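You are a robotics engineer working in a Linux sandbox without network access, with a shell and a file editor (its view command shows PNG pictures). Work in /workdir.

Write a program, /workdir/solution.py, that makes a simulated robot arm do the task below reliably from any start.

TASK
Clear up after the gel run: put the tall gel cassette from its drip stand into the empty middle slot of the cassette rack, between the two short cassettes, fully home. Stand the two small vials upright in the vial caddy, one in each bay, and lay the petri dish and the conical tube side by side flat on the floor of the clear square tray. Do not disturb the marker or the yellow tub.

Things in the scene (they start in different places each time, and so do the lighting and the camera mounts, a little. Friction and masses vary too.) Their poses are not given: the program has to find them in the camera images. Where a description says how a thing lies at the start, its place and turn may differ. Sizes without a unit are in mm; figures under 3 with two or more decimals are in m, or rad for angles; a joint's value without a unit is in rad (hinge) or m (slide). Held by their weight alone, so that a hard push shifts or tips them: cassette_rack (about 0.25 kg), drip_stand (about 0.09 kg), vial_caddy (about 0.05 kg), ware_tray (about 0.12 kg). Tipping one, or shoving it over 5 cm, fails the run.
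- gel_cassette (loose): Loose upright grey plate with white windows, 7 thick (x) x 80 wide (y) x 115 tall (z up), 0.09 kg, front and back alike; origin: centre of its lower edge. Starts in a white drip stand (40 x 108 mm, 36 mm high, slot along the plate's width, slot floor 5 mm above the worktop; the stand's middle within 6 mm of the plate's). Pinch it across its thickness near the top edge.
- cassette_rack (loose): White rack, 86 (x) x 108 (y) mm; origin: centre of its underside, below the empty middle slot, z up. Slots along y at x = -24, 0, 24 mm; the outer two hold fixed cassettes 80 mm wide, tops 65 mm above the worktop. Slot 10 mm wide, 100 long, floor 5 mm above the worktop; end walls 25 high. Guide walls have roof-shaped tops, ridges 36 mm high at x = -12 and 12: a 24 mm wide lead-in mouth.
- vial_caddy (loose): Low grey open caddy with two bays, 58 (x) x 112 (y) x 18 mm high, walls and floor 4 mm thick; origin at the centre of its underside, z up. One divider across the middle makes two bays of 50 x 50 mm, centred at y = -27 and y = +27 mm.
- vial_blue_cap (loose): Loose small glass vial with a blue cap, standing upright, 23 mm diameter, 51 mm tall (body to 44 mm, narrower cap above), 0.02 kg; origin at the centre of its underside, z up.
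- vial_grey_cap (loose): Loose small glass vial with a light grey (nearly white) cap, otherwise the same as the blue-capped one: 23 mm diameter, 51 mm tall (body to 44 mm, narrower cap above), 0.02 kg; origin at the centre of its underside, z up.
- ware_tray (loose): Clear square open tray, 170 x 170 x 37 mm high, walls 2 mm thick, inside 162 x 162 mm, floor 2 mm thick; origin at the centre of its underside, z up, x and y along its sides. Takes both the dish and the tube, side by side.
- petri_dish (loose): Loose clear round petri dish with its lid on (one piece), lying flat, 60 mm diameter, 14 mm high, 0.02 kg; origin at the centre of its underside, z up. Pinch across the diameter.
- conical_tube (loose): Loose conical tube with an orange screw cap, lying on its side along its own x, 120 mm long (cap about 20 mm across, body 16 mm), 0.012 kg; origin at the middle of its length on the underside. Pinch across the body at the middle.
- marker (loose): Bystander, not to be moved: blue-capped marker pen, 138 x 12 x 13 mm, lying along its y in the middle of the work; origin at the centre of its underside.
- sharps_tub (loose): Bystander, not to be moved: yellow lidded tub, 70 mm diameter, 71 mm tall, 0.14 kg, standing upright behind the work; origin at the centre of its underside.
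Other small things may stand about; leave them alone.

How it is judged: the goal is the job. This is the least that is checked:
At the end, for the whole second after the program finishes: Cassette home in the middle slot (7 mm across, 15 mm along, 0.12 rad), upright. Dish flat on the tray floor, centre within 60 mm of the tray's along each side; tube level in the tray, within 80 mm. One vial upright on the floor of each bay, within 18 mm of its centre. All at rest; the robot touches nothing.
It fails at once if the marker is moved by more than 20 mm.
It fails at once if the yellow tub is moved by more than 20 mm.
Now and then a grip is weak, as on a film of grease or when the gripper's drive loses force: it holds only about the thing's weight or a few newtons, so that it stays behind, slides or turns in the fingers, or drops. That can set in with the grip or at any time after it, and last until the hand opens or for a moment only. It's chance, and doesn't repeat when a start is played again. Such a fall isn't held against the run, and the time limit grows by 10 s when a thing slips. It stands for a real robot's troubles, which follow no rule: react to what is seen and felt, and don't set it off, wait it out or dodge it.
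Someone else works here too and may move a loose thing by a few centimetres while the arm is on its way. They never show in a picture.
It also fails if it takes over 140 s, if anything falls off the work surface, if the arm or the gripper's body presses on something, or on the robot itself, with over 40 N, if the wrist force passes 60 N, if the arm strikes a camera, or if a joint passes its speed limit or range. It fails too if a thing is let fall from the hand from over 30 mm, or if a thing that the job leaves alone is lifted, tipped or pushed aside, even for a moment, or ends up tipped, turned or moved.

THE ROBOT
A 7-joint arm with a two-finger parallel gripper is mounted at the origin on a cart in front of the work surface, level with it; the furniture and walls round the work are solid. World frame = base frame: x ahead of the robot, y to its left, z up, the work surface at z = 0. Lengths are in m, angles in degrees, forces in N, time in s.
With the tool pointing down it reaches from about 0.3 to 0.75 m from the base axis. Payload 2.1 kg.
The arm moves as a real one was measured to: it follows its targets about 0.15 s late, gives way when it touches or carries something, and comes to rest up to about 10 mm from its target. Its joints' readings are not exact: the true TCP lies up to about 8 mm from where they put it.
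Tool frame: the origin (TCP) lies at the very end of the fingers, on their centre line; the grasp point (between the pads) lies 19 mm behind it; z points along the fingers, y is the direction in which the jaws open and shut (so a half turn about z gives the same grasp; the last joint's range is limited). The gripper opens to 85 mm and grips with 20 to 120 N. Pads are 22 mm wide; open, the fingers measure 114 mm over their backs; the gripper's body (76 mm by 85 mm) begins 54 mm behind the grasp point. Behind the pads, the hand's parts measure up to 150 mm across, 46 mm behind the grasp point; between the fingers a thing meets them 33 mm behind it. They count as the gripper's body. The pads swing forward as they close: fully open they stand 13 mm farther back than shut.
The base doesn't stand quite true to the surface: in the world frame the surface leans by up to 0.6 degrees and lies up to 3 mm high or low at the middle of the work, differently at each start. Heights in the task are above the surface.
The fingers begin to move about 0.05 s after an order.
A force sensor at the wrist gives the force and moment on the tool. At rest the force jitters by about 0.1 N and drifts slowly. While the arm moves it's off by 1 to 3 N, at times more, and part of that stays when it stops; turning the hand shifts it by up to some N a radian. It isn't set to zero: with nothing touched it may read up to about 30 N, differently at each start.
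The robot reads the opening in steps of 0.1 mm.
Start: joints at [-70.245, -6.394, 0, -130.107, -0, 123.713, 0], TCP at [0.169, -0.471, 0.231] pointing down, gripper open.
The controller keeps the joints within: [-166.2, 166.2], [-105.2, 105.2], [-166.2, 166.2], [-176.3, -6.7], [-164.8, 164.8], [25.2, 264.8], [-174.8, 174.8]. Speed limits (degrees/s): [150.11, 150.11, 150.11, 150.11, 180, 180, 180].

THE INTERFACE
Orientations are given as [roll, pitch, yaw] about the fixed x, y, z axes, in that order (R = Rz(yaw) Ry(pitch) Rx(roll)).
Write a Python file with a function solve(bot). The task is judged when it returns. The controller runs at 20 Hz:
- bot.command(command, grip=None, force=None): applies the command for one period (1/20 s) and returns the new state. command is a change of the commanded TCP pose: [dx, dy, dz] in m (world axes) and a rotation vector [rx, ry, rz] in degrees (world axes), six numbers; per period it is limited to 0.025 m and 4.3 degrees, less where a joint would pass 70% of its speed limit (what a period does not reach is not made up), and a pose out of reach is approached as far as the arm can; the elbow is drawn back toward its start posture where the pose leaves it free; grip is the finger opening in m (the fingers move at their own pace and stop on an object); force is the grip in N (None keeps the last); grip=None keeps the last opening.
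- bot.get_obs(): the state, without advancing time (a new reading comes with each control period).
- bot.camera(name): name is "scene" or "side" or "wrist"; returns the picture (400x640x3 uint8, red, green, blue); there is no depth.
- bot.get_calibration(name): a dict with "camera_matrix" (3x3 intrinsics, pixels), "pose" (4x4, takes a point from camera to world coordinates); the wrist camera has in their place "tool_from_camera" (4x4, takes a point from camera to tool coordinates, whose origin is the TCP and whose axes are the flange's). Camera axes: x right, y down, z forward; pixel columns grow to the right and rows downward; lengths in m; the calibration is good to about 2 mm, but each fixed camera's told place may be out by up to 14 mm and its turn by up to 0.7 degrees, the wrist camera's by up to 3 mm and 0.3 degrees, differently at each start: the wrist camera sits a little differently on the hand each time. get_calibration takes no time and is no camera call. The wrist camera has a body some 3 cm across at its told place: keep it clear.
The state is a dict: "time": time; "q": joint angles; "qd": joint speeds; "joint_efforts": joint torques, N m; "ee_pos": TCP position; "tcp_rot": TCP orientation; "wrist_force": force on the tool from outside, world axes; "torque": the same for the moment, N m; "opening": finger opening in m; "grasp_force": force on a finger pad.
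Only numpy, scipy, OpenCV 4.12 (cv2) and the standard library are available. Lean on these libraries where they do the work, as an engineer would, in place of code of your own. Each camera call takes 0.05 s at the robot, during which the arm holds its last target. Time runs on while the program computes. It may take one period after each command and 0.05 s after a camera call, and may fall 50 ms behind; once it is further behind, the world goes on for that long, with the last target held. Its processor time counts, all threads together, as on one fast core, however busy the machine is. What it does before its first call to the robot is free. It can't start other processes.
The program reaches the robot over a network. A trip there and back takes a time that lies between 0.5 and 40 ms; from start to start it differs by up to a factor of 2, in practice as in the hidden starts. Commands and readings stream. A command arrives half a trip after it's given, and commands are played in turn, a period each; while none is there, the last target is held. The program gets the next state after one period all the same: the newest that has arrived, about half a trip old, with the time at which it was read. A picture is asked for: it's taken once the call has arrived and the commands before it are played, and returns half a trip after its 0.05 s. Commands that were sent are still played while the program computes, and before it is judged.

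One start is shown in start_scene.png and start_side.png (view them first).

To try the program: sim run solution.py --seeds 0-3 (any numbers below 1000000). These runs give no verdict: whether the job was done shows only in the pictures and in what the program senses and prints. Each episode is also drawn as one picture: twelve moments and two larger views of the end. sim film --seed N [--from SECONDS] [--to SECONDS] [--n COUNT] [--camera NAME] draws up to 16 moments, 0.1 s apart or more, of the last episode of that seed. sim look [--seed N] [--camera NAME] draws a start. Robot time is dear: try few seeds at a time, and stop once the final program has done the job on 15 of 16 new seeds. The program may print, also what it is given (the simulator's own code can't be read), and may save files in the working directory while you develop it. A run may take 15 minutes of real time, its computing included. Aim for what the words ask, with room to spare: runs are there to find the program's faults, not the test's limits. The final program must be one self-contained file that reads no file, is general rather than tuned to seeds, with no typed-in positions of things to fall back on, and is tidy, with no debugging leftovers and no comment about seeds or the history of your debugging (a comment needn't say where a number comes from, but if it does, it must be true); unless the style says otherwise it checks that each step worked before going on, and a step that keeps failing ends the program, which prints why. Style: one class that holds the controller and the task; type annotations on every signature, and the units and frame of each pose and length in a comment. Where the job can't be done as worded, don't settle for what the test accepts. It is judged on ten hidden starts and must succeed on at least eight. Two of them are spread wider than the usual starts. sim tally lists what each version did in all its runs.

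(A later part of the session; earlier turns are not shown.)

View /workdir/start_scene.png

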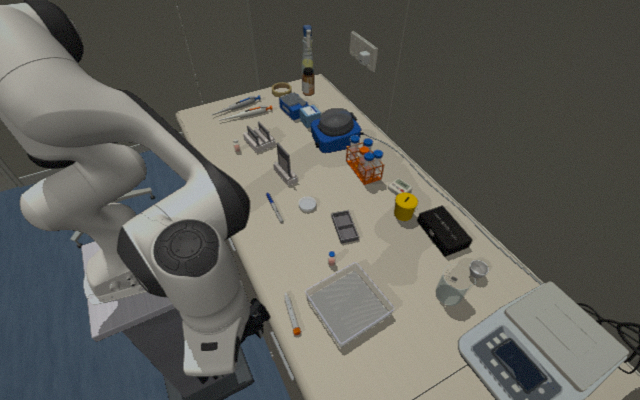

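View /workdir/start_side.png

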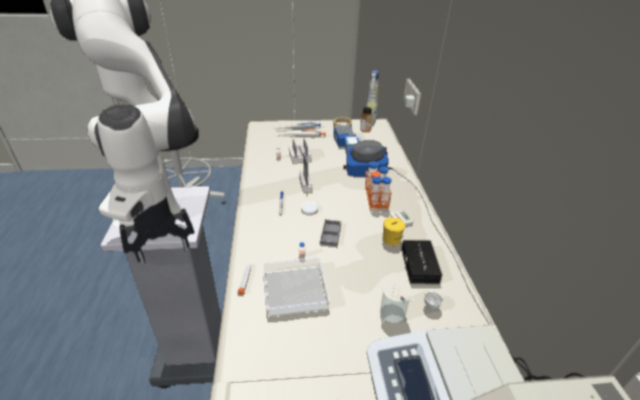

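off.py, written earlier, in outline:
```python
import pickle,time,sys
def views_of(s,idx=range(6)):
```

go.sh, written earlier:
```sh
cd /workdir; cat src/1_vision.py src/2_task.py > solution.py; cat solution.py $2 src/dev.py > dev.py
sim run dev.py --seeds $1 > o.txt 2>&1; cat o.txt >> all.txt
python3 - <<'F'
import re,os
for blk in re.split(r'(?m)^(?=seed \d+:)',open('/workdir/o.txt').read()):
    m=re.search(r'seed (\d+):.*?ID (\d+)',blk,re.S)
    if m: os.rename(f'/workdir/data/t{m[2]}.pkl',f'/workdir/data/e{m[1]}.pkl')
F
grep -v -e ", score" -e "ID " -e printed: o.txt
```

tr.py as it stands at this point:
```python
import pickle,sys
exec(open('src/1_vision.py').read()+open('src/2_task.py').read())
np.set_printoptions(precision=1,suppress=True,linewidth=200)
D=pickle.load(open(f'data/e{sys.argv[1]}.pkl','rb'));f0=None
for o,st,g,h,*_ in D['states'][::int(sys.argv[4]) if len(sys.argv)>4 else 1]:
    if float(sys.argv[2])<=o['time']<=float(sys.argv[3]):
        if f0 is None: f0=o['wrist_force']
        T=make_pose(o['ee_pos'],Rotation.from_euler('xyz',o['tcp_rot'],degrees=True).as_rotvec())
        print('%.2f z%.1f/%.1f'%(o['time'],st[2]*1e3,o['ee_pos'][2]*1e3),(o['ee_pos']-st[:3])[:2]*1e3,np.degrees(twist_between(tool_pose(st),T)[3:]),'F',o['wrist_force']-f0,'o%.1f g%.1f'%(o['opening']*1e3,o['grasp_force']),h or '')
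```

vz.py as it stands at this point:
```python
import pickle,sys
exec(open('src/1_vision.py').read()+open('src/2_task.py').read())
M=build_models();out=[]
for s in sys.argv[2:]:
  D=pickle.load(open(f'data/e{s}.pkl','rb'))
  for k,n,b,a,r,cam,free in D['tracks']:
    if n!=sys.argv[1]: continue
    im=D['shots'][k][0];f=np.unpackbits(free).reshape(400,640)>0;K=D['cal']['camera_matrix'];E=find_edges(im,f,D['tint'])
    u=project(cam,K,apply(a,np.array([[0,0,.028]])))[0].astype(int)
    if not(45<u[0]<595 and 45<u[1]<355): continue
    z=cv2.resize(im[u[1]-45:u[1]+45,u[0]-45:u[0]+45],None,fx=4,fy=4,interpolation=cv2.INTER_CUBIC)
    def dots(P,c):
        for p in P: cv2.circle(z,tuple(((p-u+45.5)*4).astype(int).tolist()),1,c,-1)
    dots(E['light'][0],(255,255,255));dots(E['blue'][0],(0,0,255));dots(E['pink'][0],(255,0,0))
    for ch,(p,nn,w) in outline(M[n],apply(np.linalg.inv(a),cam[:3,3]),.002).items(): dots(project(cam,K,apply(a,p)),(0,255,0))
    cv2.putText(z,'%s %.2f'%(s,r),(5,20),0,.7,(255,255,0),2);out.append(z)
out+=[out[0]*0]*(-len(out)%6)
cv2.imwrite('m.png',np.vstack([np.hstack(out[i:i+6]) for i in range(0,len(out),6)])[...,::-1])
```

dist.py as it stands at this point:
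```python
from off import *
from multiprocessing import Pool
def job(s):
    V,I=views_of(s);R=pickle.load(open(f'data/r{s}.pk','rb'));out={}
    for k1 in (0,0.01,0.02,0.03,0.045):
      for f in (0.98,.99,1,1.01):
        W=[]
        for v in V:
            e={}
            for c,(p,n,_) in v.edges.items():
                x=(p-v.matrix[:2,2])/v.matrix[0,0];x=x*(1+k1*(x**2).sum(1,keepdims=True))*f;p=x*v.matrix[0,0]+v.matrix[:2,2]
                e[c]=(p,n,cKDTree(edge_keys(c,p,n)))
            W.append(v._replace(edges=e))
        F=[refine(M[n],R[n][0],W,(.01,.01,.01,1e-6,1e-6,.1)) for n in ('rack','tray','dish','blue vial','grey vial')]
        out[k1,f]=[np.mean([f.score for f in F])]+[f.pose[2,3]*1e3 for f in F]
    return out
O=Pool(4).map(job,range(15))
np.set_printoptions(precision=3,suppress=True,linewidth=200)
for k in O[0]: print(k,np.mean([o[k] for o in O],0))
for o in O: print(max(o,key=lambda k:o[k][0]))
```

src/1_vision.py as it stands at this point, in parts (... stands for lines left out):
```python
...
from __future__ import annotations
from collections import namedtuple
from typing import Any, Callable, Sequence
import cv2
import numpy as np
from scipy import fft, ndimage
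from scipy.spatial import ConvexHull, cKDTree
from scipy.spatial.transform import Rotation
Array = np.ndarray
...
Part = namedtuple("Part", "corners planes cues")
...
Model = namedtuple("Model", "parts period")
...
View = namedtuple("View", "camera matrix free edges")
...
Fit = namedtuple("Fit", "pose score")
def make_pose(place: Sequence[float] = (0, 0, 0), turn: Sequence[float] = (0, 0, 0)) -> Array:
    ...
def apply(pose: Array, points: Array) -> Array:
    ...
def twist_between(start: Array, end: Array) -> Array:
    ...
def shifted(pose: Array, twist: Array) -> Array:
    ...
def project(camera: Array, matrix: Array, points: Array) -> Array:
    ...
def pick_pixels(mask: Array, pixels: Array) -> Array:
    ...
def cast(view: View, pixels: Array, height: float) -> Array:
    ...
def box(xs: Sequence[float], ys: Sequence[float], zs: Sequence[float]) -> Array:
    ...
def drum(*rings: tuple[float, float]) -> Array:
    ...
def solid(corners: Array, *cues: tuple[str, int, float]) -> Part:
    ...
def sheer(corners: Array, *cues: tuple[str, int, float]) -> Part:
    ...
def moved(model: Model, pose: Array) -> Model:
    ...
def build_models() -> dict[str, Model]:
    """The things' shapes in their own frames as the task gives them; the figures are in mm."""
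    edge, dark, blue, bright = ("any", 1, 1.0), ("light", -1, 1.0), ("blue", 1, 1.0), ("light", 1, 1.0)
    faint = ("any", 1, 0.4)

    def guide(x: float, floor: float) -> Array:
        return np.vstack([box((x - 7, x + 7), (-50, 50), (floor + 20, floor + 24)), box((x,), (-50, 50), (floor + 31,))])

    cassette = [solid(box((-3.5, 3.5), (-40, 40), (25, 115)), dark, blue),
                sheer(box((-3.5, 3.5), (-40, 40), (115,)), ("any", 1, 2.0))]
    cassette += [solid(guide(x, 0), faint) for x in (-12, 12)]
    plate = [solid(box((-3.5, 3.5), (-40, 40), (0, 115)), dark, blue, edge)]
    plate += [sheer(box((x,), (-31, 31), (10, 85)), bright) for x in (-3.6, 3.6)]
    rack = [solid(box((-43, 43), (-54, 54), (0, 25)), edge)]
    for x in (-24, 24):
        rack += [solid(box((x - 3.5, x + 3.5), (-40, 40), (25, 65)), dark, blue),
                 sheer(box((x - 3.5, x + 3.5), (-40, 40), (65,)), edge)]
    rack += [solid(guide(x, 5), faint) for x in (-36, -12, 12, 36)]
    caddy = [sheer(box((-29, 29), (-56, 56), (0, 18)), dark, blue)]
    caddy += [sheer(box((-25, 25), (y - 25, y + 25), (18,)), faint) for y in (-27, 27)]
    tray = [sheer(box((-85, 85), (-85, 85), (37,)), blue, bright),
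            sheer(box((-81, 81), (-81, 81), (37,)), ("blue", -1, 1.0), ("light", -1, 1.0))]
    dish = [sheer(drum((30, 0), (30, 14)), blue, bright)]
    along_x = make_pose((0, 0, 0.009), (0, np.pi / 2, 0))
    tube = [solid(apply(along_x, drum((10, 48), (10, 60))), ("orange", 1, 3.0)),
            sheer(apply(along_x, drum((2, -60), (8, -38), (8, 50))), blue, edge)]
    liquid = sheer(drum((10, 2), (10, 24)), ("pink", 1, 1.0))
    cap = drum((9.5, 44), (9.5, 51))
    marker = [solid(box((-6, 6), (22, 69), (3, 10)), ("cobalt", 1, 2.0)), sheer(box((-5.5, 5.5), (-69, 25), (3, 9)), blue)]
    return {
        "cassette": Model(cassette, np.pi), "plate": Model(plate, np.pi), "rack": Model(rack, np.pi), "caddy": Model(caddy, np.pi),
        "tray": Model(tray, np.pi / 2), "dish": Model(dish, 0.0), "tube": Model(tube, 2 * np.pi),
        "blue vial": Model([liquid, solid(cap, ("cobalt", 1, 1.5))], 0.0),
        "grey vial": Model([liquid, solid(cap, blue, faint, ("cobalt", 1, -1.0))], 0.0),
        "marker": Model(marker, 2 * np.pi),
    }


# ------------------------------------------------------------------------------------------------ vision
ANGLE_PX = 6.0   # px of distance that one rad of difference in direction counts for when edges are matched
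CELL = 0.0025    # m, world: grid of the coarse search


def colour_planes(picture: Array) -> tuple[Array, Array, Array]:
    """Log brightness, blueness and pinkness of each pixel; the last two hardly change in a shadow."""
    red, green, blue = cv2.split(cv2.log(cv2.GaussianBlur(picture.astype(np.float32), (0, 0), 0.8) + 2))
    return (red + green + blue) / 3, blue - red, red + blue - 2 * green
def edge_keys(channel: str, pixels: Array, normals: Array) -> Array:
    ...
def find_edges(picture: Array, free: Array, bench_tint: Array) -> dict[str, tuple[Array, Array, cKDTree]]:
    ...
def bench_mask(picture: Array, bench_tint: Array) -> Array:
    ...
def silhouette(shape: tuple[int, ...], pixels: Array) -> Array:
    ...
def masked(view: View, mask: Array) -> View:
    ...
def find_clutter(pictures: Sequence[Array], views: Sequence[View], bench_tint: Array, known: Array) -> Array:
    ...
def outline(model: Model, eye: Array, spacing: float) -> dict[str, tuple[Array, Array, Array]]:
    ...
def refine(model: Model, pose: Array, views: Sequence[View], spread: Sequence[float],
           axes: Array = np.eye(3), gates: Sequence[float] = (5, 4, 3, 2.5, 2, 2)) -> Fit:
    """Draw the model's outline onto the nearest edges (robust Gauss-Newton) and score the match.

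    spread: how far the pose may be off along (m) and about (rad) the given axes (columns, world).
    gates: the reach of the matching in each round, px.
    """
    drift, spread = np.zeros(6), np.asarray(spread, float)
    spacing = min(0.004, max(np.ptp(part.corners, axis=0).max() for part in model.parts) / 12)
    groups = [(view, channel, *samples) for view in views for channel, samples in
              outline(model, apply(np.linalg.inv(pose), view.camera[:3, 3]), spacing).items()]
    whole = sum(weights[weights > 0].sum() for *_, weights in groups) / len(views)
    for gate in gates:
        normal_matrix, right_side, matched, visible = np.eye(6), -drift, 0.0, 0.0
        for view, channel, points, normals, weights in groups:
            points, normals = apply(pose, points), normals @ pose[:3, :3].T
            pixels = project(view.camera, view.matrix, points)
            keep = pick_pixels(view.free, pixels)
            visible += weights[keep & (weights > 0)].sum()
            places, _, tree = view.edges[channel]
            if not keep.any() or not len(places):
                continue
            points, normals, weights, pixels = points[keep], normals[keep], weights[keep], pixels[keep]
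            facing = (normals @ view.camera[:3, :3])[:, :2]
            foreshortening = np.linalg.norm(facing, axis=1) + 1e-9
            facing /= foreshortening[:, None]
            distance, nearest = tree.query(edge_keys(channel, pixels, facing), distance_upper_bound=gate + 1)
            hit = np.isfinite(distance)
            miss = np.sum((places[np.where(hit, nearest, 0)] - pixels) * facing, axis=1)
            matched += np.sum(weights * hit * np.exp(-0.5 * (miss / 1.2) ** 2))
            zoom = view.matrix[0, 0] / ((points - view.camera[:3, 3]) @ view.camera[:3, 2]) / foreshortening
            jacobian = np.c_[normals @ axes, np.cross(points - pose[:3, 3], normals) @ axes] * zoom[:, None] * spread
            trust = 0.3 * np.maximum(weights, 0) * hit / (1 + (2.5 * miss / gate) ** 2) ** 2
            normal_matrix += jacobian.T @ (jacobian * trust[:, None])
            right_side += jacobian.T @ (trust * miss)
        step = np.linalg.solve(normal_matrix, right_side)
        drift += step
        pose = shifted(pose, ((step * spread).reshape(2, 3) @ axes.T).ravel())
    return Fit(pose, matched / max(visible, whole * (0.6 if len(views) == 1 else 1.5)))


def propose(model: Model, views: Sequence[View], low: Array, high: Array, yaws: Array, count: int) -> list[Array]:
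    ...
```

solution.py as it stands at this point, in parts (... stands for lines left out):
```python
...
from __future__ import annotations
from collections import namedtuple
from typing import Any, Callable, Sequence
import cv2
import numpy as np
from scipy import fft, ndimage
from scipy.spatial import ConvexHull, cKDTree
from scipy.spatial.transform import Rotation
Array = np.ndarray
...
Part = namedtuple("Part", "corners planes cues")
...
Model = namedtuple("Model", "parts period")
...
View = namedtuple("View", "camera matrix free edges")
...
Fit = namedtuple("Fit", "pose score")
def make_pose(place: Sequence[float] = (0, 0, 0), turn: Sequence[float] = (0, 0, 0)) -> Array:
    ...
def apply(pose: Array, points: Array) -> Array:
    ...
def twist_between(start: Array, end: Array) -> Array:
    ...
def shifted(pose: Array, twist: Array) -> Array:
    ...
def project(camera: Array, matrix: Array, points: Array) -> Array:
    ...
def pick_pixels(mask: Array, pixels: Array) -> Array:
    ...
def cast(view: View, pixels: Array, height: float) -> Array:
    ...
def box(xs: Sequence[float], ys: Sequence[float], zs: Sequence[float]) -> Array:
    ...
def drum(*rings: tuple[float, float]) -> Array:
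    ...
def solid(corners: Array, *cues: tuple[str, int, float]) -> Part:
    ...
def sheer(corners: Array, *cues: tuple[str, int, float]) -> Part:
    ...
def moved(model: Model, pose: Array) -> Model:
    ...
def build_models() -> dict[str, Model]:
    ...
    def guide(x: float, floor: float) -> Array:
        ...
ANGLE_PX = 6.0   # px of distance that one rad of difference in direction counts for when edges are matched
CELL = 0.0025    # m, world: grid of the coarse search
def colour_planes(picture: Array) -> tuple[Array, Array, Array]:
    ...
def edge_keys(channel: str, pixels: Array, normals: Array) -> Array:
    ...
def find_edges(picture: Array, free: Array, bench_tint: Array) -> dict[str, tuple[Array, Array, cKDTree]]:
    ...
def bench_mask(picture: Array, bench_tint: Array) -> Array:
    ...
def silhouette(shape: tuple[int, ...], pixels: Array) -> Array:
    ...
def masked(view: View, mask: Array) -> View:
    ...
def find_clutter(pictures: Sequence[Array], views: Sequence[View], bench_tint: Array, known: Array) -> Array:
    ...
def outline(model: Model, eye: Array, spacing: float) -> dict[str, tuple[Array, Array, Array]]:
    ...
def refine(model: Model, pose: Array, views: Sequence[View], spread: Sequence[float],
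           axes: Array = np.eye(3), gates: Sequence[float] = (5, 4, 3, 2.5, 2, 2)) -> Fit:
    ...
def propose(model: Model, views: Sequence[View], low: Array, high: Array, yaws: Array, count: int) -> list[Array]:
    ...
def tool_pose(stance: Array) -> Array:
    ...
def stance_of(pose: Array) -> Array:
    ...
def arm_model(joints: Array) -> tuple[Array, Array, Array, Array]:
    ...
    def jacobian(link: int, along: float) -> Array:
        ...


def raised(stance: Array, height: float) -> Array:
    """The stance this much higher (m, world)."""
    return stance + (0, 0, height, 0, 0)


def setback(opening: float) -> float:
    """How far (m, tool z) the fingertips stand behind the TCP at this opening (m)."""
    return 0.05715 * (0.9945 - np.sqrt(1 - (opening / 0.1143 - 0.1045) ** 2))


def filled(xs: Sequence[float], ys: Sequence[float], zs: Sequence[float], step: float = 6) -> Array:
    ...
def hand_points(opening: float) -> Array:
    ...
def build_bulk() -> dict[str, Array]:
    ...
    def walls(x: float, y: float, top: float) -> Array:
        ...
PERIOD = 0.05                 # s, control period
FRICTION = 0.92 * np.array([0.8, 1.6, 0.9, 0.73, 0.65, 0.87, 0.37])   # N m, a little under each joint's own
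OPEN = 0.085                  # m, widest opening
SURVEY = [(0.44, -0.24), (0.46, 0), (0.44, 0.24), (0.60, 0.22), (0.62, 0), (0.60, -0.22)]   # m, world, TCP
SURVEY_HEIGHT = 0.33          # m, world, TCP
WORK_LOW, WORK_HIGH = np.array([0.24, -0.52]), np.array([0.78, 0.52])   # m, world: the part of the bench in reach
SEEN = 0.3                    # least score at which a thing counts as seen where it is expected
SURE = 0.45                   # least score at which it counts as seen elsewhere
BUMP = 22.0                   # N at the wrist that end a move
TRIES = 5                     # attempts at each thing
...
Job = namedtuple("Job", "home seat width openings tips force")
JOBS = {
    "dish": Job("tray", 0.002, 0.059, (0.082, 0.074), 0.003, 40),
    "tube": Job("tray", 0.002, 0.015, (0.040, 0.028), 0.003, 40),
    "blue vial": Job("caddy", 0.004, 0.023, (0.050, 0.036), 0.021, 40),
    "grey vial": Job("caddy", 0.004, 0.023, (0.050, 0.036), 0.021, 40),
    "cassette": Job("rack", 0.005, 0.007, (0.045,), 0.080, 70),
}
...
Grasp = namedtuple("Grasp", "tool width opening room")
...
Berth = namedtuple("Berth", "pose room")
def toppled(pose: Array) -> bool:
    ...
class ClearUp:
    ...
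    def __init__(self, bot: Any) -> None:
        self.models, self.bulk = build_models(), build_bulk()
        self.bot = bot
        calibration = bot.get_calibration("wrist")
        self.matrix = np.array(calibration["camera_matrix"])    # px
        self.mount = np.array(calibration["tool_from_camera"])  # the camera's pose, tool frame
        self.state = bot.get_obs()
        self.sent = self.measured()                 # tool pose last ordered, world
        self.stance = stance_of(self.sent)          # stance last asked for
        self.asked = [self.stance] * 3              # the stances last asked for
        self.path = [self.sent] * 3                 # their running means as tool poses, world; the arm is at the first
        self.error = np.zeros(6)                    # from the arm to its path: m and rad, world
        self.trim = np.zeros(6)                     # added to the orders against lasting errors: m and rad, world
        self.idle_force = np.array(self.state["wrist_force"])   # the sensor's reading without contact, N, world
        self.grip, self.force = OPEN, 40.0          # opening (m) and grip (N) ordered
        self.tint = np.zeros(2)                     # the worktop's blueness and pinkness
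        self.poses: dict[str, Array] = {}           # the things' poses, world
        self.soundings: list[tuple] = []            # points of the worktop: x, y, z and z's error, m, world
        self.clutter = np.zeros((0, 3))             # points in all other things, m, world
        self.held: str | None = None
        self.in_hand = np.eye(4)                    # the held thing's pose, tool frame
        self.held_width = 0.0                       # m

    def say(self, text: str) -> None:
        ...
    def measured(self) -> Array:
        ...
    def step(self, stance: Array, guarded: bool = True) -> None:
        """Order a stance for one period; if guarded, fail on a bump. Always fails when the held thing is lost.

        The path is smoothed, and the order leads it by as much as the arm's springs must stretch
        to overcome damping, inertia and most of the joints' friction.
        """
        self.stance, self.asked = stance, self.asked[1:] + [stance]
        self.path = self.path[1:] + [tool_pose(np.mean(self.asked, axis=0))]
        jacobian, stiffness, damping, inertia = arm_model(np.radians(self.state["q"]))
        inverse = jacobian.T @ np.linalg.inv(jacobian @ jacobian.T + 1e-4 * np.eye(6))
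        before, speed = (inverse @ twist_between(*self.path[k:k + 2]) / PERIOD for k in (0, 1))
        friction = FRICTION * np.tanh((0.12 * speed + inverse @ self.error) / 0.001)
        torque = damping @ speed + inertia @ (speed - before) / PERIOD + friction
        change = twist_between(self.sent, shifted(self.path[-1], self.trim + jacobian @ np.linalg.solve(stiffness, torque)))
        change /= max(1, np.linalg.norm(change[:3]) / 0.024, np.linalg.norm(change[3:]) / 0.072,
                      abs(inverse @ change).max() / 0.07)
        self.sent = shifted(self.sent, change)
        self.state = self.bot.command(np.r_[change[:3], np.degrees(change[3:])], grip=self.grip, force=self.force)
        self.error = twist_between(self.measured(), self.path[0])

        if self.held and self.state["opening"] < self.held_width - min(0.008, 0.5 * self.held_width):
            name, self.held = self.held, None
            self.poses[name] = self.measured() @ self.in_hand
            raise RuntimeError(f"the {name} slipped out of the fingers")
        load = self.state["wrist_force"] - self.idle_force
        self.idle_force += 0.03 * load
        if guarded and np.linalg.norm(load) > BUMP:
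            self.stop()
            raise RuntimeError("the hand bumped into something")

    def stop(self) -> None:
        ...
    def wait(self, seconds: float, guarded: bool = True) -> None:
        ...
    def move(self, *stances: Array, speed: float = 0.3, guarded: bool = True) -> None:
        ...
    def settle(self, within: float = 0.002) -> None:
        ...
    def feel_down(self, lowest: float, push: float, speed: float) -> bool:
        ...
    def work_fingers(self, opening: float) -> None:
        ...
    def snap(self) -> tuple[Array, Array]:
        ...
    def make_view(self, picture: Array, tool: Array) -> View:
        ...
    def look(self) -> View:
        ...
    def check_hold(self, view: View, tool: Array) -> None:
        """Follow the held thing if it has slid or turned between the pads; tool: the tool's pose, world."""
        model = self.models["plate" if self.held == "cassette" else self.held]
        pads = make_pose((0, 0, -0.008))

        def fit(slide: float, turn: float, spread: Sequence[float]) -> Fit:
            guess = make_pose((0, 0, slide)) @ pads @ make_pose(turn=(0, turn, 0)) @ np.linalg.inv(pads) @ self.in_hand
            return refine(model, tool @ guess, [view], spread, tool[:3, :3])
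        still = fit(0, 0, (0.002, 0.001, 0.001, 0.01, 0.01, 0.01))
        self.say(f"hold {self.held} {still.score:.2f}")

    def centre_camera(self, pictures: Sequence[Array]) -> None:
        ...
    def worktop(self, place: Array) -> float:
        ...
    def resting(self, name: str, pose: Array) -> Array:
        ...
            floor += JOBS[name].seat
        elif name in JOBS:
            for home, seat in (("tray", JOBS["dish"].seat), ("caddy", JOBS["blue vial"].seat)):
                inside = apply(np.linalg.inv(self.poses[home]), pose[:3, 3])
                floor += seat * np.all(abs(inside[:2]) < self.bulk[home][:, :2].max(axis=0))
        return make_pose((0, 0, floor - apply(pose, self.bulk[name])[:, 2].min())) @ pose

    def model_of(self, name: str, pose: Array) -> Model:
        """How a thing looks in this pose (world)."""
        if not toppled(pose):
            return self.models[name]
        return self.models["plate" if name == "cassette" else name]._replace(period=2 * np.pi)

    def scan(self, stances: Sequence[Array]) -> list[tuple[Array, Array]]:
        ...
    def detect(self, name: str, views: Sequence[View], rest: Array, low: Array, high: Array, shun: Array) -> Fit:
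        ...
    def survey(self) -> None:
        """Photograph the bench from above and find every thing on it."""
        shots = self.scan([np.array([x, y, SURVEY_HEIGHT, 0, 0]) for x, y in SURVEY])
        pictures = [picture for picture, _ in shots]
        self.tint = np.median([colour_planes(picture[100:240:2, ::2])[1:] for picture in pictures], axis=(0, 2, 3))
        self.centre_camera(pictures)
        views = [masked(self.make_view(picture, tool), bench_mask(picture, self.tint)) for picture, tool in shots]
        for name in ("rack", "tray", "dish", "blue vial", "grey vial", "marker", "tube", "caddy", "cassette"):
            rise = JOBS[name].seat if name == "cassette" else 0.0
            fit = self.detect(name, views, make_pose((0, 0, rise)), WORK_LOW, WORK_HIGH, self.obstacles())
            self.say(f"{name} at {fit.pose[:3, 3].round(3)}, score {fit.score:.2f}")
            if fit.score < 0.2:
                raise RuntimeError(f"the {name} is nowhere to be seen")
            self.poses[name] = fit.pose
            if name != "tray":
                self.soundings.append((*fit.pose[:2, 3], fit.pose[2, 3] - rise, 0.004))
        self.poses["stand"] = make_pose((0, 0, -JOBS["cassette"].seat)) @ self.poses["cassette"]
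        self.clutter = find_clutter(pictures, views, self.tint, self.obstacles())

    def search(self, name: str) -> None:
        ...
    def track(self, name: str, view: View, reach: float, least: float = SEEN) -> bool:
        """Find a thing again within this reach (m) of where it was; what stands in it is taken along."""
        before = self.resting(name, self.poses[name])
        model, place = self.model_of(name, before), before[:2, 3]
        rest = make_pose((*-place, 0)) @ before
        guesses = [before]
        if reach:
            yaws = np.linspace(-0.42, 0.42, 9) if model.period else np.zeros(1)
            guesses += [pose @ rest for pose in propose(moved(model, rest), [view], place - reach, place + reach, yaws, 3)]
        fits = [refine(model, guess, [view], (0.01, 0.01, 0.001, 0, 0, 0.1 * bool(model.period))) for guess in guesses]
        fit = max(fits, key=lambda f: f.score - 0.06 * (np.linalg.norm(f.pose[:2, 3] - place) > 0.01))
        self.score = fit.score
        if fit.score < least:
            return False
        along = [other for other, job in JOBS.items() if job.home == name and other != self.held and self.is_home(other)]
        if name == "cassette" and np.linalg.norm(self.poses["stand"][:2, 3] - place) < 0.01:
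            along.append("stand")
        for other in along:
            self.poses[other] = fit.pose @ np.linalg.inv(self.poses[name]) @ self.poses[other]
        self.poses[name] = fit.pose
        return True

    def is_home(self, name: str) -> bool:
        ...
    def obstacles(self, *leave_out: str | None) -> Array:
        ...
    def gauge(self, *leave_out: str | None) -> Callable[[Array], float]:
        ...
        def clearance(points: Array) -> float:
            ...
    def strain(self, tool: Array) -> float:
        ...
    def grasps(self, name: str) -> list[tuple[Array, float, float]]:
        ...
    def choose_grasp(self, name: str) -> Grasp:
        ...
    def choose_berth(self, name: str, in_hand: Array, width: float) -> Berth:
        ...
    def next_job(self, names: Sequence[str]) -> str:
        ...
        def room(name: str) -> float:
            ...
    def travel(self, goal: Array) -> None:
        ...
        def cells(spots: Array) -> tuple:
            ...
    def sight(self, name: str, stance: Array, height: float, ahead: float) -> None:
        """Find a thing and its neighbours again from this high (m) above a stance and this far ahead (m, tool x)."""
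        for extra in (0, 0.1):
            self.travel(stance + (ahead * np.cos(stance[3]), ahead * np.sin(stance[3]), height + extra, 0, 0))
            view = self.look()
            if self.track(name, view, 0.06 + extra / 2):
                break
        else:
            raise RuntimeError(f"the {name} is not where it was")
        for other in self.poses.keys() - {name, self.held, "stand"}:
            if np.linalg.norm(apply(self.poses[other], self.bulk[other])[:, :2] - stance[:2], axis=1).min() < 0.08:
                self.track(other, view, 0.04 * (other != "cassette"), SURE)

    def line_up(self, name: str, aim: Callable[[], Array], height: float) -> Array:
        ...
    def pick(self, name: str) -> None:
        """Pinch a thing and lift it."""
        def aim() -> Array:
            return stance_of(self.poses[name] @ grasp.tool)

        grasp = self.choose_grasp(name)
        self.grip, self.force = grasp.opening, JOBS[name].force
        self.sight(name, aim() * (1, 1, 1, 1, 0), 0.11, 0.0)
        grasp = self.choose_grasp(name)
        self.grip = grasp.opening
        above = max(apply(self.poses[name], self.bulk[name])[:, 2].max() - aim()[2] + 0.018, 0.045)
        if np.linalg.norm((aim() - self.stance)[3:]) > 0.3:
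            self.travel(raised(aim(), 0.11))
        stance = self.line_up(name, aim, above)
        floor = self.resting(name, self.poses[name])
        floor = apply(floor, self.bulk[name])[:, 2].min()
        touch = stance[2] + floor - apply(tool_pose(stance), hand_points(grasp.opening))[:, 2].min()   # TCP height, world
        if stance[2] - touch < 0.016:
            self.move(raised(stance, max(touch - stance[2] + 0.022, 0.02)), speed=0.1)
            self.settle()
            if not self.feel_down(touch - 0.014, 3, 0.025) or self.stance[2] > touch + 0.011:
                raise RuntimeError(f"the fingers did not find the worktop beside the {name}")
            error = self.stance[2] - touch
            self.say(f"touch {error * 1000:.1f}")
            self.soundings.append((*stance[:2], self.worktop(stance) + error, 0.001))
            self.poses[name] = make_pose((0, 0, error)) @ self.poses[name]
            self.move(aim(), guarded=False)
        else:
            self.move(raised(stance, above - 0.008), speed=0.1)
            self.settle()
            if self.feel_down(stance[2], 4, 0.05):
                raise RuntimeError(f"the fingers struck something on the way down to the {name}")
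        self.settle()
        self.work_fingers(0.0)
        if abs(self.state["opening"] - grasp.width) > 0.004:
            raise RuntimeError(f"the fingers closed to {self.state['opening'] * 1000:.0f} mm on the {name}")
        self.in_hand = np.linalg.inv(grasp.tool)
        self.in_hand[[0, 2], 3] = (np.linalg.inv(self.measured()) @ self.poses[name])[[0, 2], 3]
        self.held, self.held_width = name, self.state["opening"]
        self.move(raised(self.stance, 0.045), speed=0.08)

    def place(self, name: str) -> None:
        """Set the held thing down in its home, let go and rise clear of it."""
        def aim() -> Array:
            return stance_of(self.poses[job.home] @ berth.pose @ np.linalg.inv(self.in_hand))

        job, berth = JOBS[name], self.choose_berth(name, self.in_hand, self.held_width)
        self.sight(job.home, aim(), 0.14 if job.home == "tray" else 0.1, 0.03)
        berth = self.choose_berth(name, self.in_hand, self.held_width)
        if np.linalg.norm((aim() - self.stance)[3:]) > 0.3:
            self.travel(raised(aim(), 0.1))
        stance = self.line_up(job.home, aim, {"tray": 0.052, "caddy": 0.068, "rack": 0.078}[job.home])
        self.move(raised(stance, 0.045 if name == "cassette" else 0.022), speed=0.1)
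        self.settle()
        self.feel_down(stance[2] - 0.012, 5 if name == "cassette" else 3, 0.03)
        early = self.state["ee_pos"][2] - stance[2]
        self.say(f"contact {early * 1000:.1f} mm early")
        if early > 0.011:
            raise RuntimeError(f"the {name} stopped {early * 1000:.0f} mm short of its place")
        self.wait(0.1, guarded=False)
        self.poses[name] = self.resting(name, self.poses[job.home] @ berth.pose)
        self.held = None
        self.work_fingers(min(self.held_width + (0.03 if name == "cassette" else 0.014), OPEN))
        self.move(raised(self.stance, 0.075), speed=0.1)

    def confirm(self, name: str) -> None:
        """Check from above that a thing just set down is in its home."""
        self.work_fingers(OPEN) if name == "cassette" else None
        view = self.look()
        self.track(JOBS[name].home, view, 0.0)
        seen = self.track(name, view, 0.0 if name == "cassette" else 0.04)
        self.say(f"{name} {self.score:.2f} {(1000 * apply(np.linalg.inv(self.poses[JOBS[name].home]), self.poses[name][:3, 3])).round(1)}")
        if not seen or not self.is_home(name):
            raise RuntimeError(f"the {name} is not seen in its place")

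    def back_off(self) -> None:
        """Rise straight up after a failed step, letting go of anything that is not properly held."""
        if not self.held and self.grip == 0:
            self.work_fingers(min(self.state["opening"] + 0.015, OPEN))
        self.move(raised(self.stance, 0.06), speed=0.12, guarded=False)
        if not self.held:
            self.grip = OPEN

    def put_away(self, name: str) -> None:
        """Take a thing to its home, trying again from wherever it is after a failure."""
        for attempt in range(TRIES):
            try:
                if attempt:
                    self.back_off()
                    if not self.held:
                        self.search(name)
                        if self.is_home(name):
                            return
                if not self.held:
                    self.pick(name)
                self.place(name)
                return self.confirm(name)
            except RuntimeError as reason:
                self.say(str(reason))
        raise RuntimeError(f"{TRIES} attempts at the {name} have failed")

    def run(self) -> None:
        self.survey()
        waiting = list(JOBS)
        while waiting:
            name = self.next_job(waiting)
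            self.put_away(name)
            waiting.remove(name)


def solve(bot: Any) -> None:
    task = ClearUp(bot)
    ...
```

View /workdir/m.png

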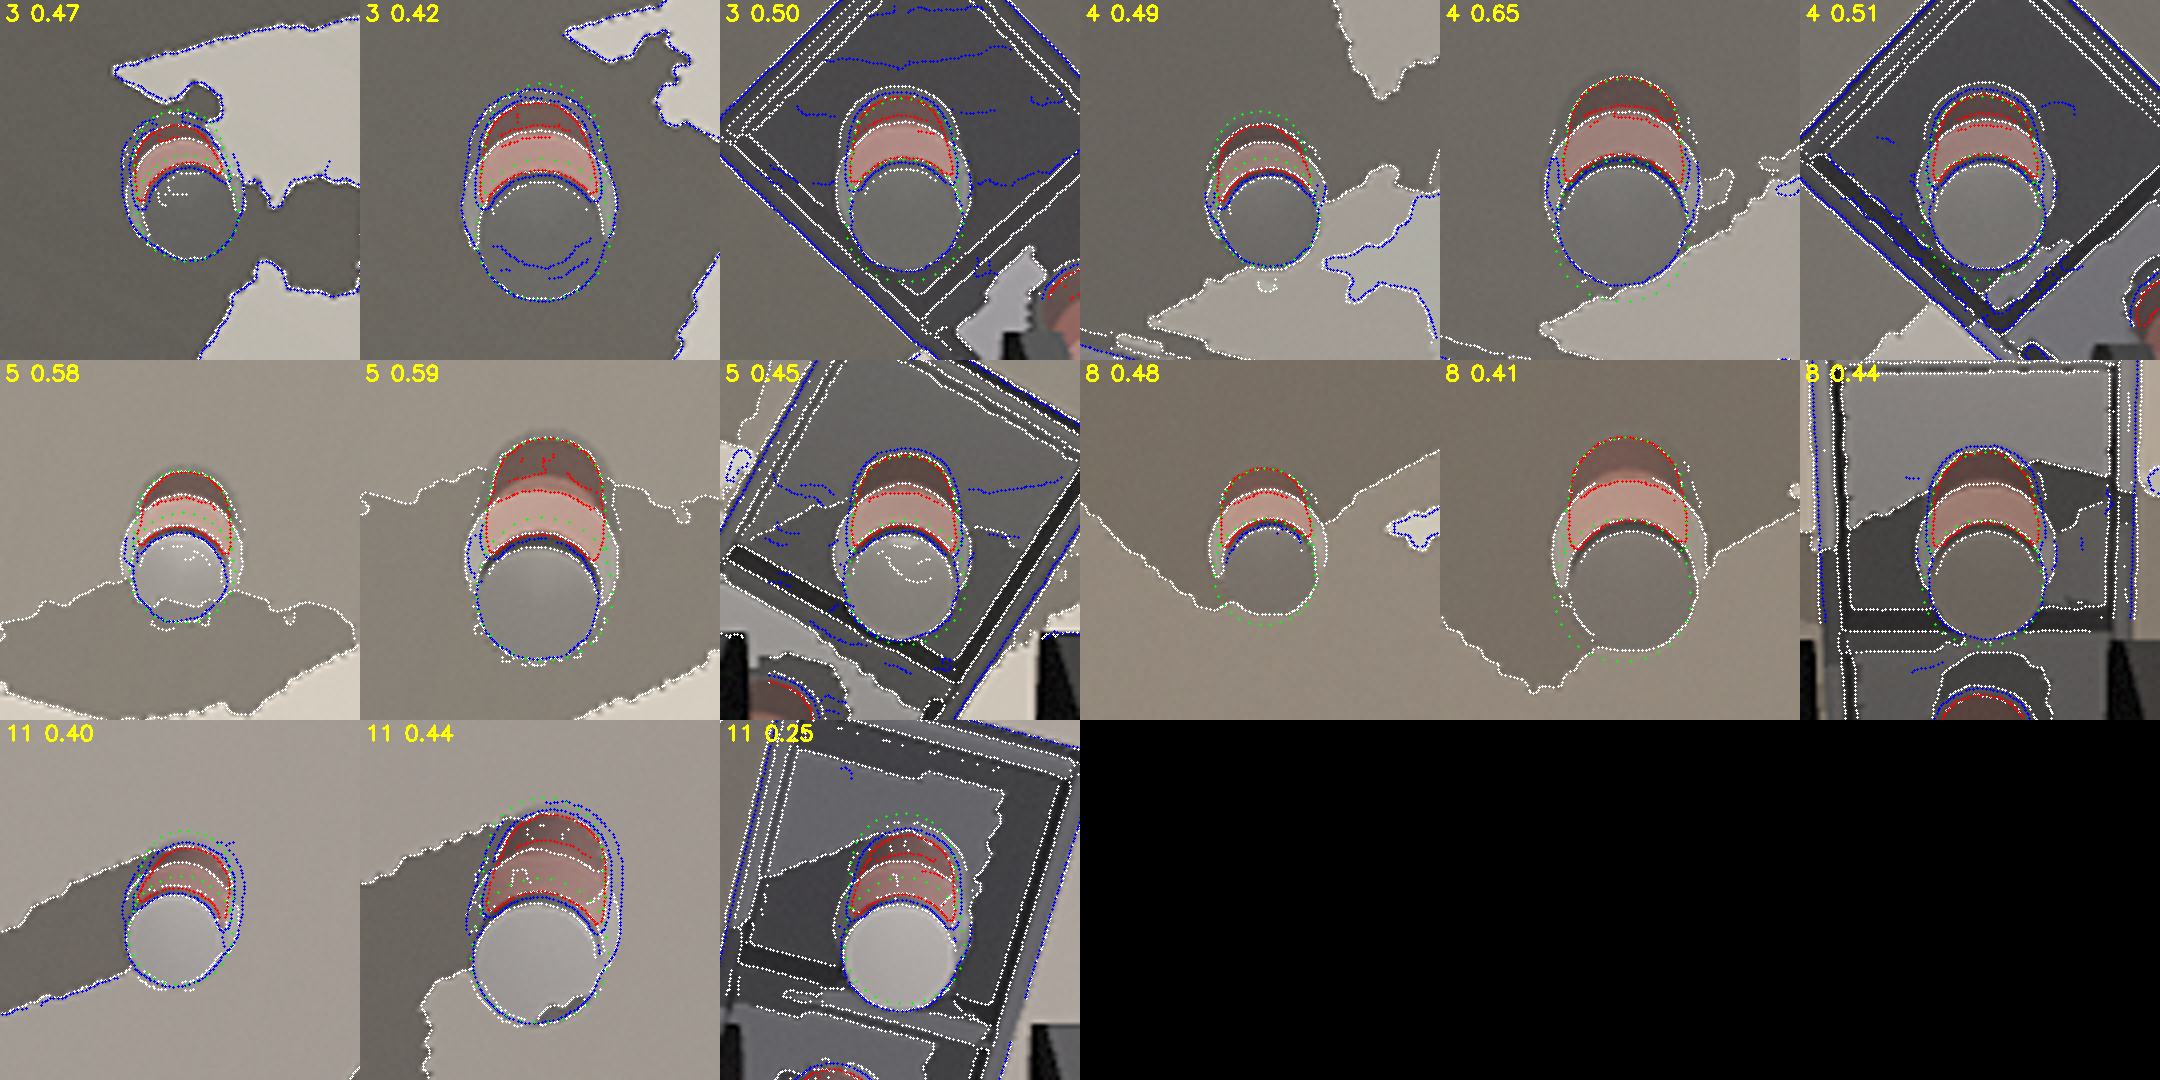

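```bash
cd /workdir; cat > dims.py <<'E'
import pickle,sys
exec(open('src/1_vision.py').read()+open('src/2_task.py').read())
from multiprocessing import Pool
S={}
for s in (3,4,5,8,11,13):
  D=pickle.load(open(f'data/e{s}.pkl','rb'))
  for k,n,b,a,r,cam,free in D['tracks']:
    f=np.unpackbits(free).reshape(400,640)>0
    if n in('blue vial','grey vial','dish','tube'): S.setdefault(n,[]).append((a,[View(cam,D['cal']['camera_matrix'],f,find_edges(D['shots'][k][0],f,D['tint']))]))
from off import views_of
for s in range(3,15):
    V,_=views_of(s);R=pickle.load(open(f'data/r{s}.pk','rb'))
    for n in S: S[n].append((R[n][0],V))
edge, dark, blue, bright,faint = ("any", 1, 1.0), ("light", -1, 1.0), ("blue", 1, 1.0), ("light", 1, 1.0),("any",1,.4)
ax=make_pose((0, 0, 0.009), (0, np.pi / 2, 0))
def mk(n,p):
    if 'vial' in n:
        r,z0,z1,R,Z0=p;c=drum((R,Z0),(R,51))
        return Model([sheer(drum((r,z0),(r,z1)),("pink",1,1.)),solid(c,("cobalt",1,1.5)) if 'blue' in n else solid(c,blue,faint)],0)
    if n=='dish': return Model([sheer(drum((p[0],p[2]),(p[1],p[3])),blue,bright)],0)
    return Model([solid(apply(ax,drum((p[0],p[1]),(p[0],60))),("orange",1,3.)),sheer(apply(ax,drum((p[2],-60),(p[3],p[4]),(p[5],50))),blue,edge)],6.3)
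def job(a):
    n,p=a;p=np.array(p,float)
    def ev(p):
        m=mk(n,p);return np.mean([refine(m,a,V,(.01,.01,.004,0,0,.1),gates=(5,4,3,2,2)).score for a,V in S[n]])
    b=b0=ev(p)
    for st in (1.5,1.5,.7,.7,.35):
        for i in range(len(p)):
            for d in(st,-st):
                q=p.copy();q[i]+=d;e=ev(q)
                if e>b+.001: p,b=q,e;break
    return n,p,b0,b
for r in Pool(4).map(job,[('blue vial',(10,2,24,9.5,44)),('grey vial',(10,2,24,9.5,44)),('dish',(30,30,0,14)),('tube',(10,48,2,8,-38,8))]): print(r)
E
OMP_NUM_THREADS=1 python3 dims.py
```

```text
('blue vial', array([ 8.85,  1.3 , 19.6 ,  8.35, 44.35]), np.float64(0.5881248571813683), np.float64(0.7803467199743135))
('grey vial', array([ 9.2 ,  1.9 , 23.3 ,  8.35, 45.85]), np.float64(0.5486322428097145), np.float64(0.7016617478892864))
('dish', array([27.  , 30.35,  0.  , 14.  ]), np.float64(0.7170439320889181), np.float64(0.846657817646257))
('tube', array([  9.65,  47.2 ,   2.8 ,   7.65, -37.3 ,   7.2 ]), np.float64(0.6648647685538378), np.float64(0.7057636670105657))
```

```bash
cd /workdir; python3 - <<'E'
s=open('src/1_vision.py').read()
def rep(a,b):
    global s
    assert a in s,a
    s=s.replace(a,b)
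rep("drum((30, 0), (30, 14)), blue","drum((27.5, 0), (30.3, 14)), blue")
rep("drum((10, 48), (10, 60))","drum((9.7, 47), (9.7, 60))");rep("drum((2, -60), (8, -38), (8, 50))","drum((2.8, -60), (7.6, -37), (7.4, 50))")
rep("drum((10, 2), (10, 24))","drum((9, 2), (9, 22))");rep("drum((9.5, 44), (9.5, 51))","drum((8.4, 45), (8.4, 51))")
rep('solid(cap, blue, faint, ("cobalt", 1, -1.0))','solid(cap, ("blue", 1, 0.6), ("any", 1, 0.6), ("cobalt", 1, -1.0))')
open('src/1_vision.py','w').write(s)
s=open('src/2_task.py').read()
rep("        friction = FRICTION * np.tanh((0.12 * speed + inverse @ self.error) / 0.001)\n",
"""        elbow = (np.eye(7) - inverse @ jacobian) @ np.radians(self.state["qd"])   # the arm's own motion, rad/s
        friction = FRICTION * np.tanh((0.12 * (speed + elbow) + inverse @ self.error) / 0.001)
""")
rep('''        load = self.state["wrist_force"] - self.idle_force
''','''        if self.lifting and self.state["grasp_force"] < 0.3 * self.force:
            raise RuntimeError(f"the grip on the {self.held} is weak")
        load = self.state["wrist_force"] - self.idle_force
''')
rep("        self.held_width = 0.0                       # m\n","        self.held_width = 0.0                       # m\n        self.lifting = False                        # whether the held thing is still right above where it lay\n")
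rep('''        self.move(raised(self.stance, 0.045), speed=0.08)
''','''        self.lift()

    def lift(self) -> None:
        """Lift the thing just pinched; if the grip gives way, put it back at once."""
        start, self.lifting = self.stance, True
        try:
            self.move(raised(start, 0.045), speed=0.07)
        except RuntimeError:
            self.lifting = False
            if self.held:
                self.held = None
                self.stop()
                self.move(start, speed=0.06, guarded=False)
                self.wait(0.15, guarded=False)
            raise
        self.lifting = False
''')
rep('''        fits = [refine(model, guess, [view], (0.01, 0.01, 0.001, 0, 0, 0.1 * bool(model.period))) for guess in guesses]
''','''        spread = (0.01, 0.01, 0.002 if name in JOBS else 0.006, 0, 0, 0.1 * bool(model.period))
        gates = (10, 8, 6) * (name == "tray") + GATES
        fits = [refine(model, guess, [view], spread, gates=gates) for guess in guesses]
''')
rep('''        floor = self.resting(name, self.poses[name])
        floor = apply(floor, self.bulk[name])[:, 2].min()
''','''        floor = apply(self.poses[name], self.bulk[name])[:, 2].min()
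''')
rep('''            self.soundings.append((*stance[:2], self.worktop(stance) + error, 0.001))
            self.poses[name] = make_pose((0, 0, error)) @ self.poses[name]
''','''            self.poses[name] = make_pose((0, 0, error)) @ self.poses[name]
            self.sound(name, 0.001)
''')
rep('''    def model_of(''','''    def sound(self, name: str, error: float) -> None:
        """Note the worktop's height under a thing whose own height is known to within this error (m)."""
        place = self.poses[name][:3, 3]
        self.soundings.append((*place[:2], self.worktop(place) + place[2] - self.resting(name, self.poses[name])[2, 3], error))

    def model_of(''')
rep('''            if name != "tray":
                self.soundings.append((*fit.pose[:2, 3], fit.pose[2, 3] - rise, 0.004))
''','''            self.soundings.append((*fit.pose[:2, 3], fit.pose[2, 3] - rise, 0.004))
''')
rep('''{"tray": 0.052,''','''{"tray": 0.075,''')
rep('''        self.say(f"contact {early * 1000:.1f} mm early")
        if early > 0.011:
            raise RuntimeError(f"the {name} stopped {early * 1000:.0f} mm short of its place")
''','''        self.say(f"contact {early * 1000:.1f} mm early; home dz {(self.poses[job.home][2, 3] - self.worktop(self.poses[job.home][:3, 3])) * 1000:.1f}")
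        if early > 0.011:
            self.look()
            self.feel_down(stance[2], 9, 0.03)
            early = self.state["ee_pos"][2] - aim()[2]
            if early > (0.024 if again else 0.011):
                raise RuntimeError(f"the {name} stopped {early * 1000:.0f} mm short of its place")
''')
rep('''    def place(self, name: str) -> None:
        """Set the held thing down in its home, let go and rise clear of it."""''','''    def place(self, name: str, again: bool) -> None:
        """Set the held thing down in its home, let go and rise clear of it.

        If it stops short again after a new look at its home, it must have slid in the fingers.
        """''')
rep('''        self.move(raised(self.stance, 0.075), speed=0.1)
''','''        self.move(raised(self.stance, 0.05), speed=0.08)
        self.move(hovering(self.stance, 0.04, 0.03))
''')
rep("self.travel(stance + (ahead * np.cos(stance[3]), ahead * np.sin(stance[3]), height + extra, 0, 0))","self.travel(hovering(stance, height + extra, ahead))")
rep("def setback(",'''def hovering(stance: Array, height: float, ahead: float) -> Array:
    """The stance this much higher and farther along its heading (m, world), so that the camera sees past the fingers."""
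    return stance + (ahead * np.cos(stance[3]), ahead * np.sin(stance[3]), height, 0, 0)


def setback(''')
a=s.index("    def confirm(");b=s.index("    def run(")
s=s[:a]+'''    def confirm(self, name: str) -> None:
        """Check from above that a thing just set down is in its home and at rest."""
        for _ in range(8):
            view, before = self.look(), self.poses[name]
            self.track(JOBS[name].home, view, 0.0)
            seen = self.track(name, view, 0.0 if name == "cassette" else 0.05)
            self.say(f"{name} {self.score:.2f} {(1000 * apply(np.linalg.inv(self.poses[JOBS[name].home]), self.poses[name][:3, 3])).round(1)}")
            if not seen or not self.is_home(name):
                raise RuntimeError(f"the {name} is not seen in its place")
            if np.linalg.norm(self.poses[name][:2, 3] - before[:2, 3]) < (0.002 if name == "tube" else 0.006):
                return
        raise RuntimeError(f"the {name} does not come to rest")

    def recover(self, name: str) -> None:
        """After a failed step, rise straight up; if the thing is not held, find out where it is."""
        if not self.held and self.grip == 0:
            self.work_fingers(min(self.state["opening"] + 0.02, OPEN))
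        self.move(raised(self.stance, max(0.14 - self.stance[2], 0.05)), speed=0.12, guarded=False)
        if not self.held:
            self.grip = OPEN
            self.wait(0.4)
            if abs(self.stance[4]) > 0.2 or not self.track(name, self.look(), 0.04, 0.6):
                self.search(name)

    def put_away(self, name: str) -> None:
        """Take a thing to its home, trying again from wherever it is after a failure."""
        for attempt in range(TRIES):
            try:
                if attempt:
                    self.recover(name)
                    if not self.held and self.is_home(name):
                        return
                again = self.held is not None
                if not again:
                    self.pick(name)
                self.place(name, again)
                return self.confirm(name)
            except RuntimeError as reason:
                self.say(str(reason))
        raise RuntimeError(f"{TRIES} attempts at the {name} have failed")

'''+s[b:]
rep('''        self.say(f"hold {self.held} {still.score:.2f}")
''','''        if still.score > 0.6:
            return
        starts = [(slide, 0) for slide in (0.005, 0.011, 0.017, 0.023)] * (JOBS[self.held].home != "tray")
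        starts += [(0, sign * turn) for sign in (-1, 1) for turn in ((0.12, 0.25, 0.4, 0.6, 0.85) if self.held == "tube" else (0.15, 0.35))]
        best = max((fit(*start, (0.003, 0.0005, 0.004, 0.005, 0.1, 0.005)) for start in starts), key=lambda f: f.score)
        self.say(f"hold {self.held} {still.score:.2f} {best.score:.2f} {twist_between(self.in_hand, np.linalg.inv(tool) @ best.pose).round(3)}") if best.score > still.score + 0.1 else None
        if best.score > max(still.score + 0.25, 0.55):
            self.say(f"the {self.held} has shifted in the fingers")
            self.in_hand = np.linalg.inv(tool) @ best.pose
''')
open('src/2_task.py','w').write(s)
s=open('src/1_vision.py').read()
rep("gates: Sequence[float] = (5, 4, 3, 2.5, 2, 2))","gates: Sequence[float] = GATES)")
rep("CELL = 0.0025 ","GATES = (5, 4, 3, 2.5, 2, 2)   # px: reach of the matching in each round of a fit\nCELL = 0.0025 ")
open('src/1_vision.py','w').write(s)
E
bash go.sh 13,15,16,17
```

```text
seed 13: ran (95.27 s, 4.44 s of it while the program computed)
  peaks (forces smoothed over 0.04 s; joint_speed as a share of its limit): {'wrist_N': 15.84, 'joint_speed': 0.45}; upsets: ['cassette_rack was moved 32 mm at 12.0 s']
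      16.2 s  touch -0.5
      17.6 s  the grip on the dish is weak
      23.7 s  touch -2.1
      25.0 s  the grip on the dish is weak
      31.1 s  touch -2.1
      37.5 s  contact -3.7 mm early; home dz 4.4
      39.3 s  dish 0.83 [ -0.9 -37.7  -0.7]
      48.9 s  contact -2.3 mm early; home dz 3.0
      50.7 s  blue vial 0.92 [  0.6 -27.9   2.3]
      64.2 s  contact -6.9 mm early; home dz 3.3
      66.0 s  grey vial 0.68 [-0.7 30.2  1.4]
      77.6 s  contact -2.9 mm early; home dz 3.1
      79.5 s  cassette 0.90 [0.2 1.  3.2]
      85.2 s  touch -0.1
      92.0 s  contact -3.7 mm early; home dz 4.3
      93.8 s  tube 0.79 [ 0.3 34.7 -0.3]
seed 15: ran (77.85 s, 4.28 s of it while the program computed)
  peaks (forces smoothed over 0.04 s; joint_speed as a share of its limit): {'wrist_N': 13.61, 'joint_speed': 0.54}
      16.2 s  touch 1.1
      24.0 s  contact -4.4 mm early; home dz 3.7
      25.8 s  dish 0.98 [ -3.8 -34.4  -0.2]
      31.0 s  touch 1.2
      37.5 s  contact -6.4 mm early; home dz 4.0
      39.4 s  tube 0.85 [ 1.3 34.6 -0.7]
      48.9 s  contact -3.6 mm early; home dz 2.9
      50.8 s  blue vial 0.83 [ -2.6 -26.1   2. ]
      61.2 s  contact -1.1 mm early; home dz 2.5
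      63.0 s  grey vial 0.67 [-2.9 27.6  2.9]
      71.0 s  hold cassette 0.19 0.34 [-0.014  0.    -0.001  0.002 -0.063 -0.   ]
      71.7 s  hold cassette 0.27 0.47 [-0.001 -0.     0.023 -0.     0.07   0.   ]
      74.5 s  contact -3.9 mm early; home dz 8.6
      76.4 s  cassette 0.70 [-0.7 -1.9 -1.1]
seed 16: ran (60.06 s, 4.22 s of it while the program computed)
  peaks (forces smoothed over 0.04 s; joint_speed as a share of its limit): {'wrist_N': 13.73, 'joint_speed': 0.64}; upsets: ['cassette_rack was moved 20 mm at 34.3 s']
      15.4 s  touch -0.6
      16.8 s  the grip on the dish is weak
      22.8 s  touch -1.8
      28.0 s  hold dish 0.57 0.68 [ 0.     0.    -0.     0.    -0.119 -0.   ]
      30.8 s  contact 8.2 mm early; home dz -5.8
      32.6 s  dish 0.98 [-37.   -1.8   6.8]
      38.4 s  touch 4.0
      44.7 s  the tray is not to be seen from close by
      47.4 s  the tray is not to be seen from close by
      50.1 s  the tray is not to be seen from close by
      54.3 s  the tray is not to be seen from close by
      58.6 s  the tray is not to be seen from close by
      58.6 s  giving up: 5 attempts at the tube have failed
seed 17: ran (78.72 s, 3.97 s of it while the program computed)
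  peaks (forces smoothed over 0.04 s; joint_speed as a share of its limit): {'wrist_N': 13.07, 'joint_speed': 0.47}
      15.6 s  touch 0.2
      22.1 s  contact -4.2 mm early; home dz 10.1
      23.9 s  dish 0.94 [35.4 -1.4 -2.2]
      28.1 s  touch 4.1
      36.1 s  contact 4.8 mm early; home dz -2.0
      37.9 s  tube 0.49 [-37.1   0.   -5. ]
      50.1 s  contact -3.8 mm early; home dz 3.2
      51.9 s  blue vial 0.84 [ -0.1 -30.3   1.9]
      61.6 s  contact -1.8 mm early; home dz 3.5
      63.4 s  grey vial 0.65 [-0.7 25.4  2.2]
      75.4 s  contact -4.0 mm early; home dz 4.8
      77.3 s  cassette 0.72 [-0.  -1.3  1.2]
seed 13 drawn, picture: /workdir/pics/film_27_13.png
seed 15 drawn, picture: /workdir/pics/film_27_15.png
seed 16 drawn, picture: /workdir/pics/film_27_16.png
seed 17 drawn, picture: /workdir/pics/film_27_17.png
4 run
```

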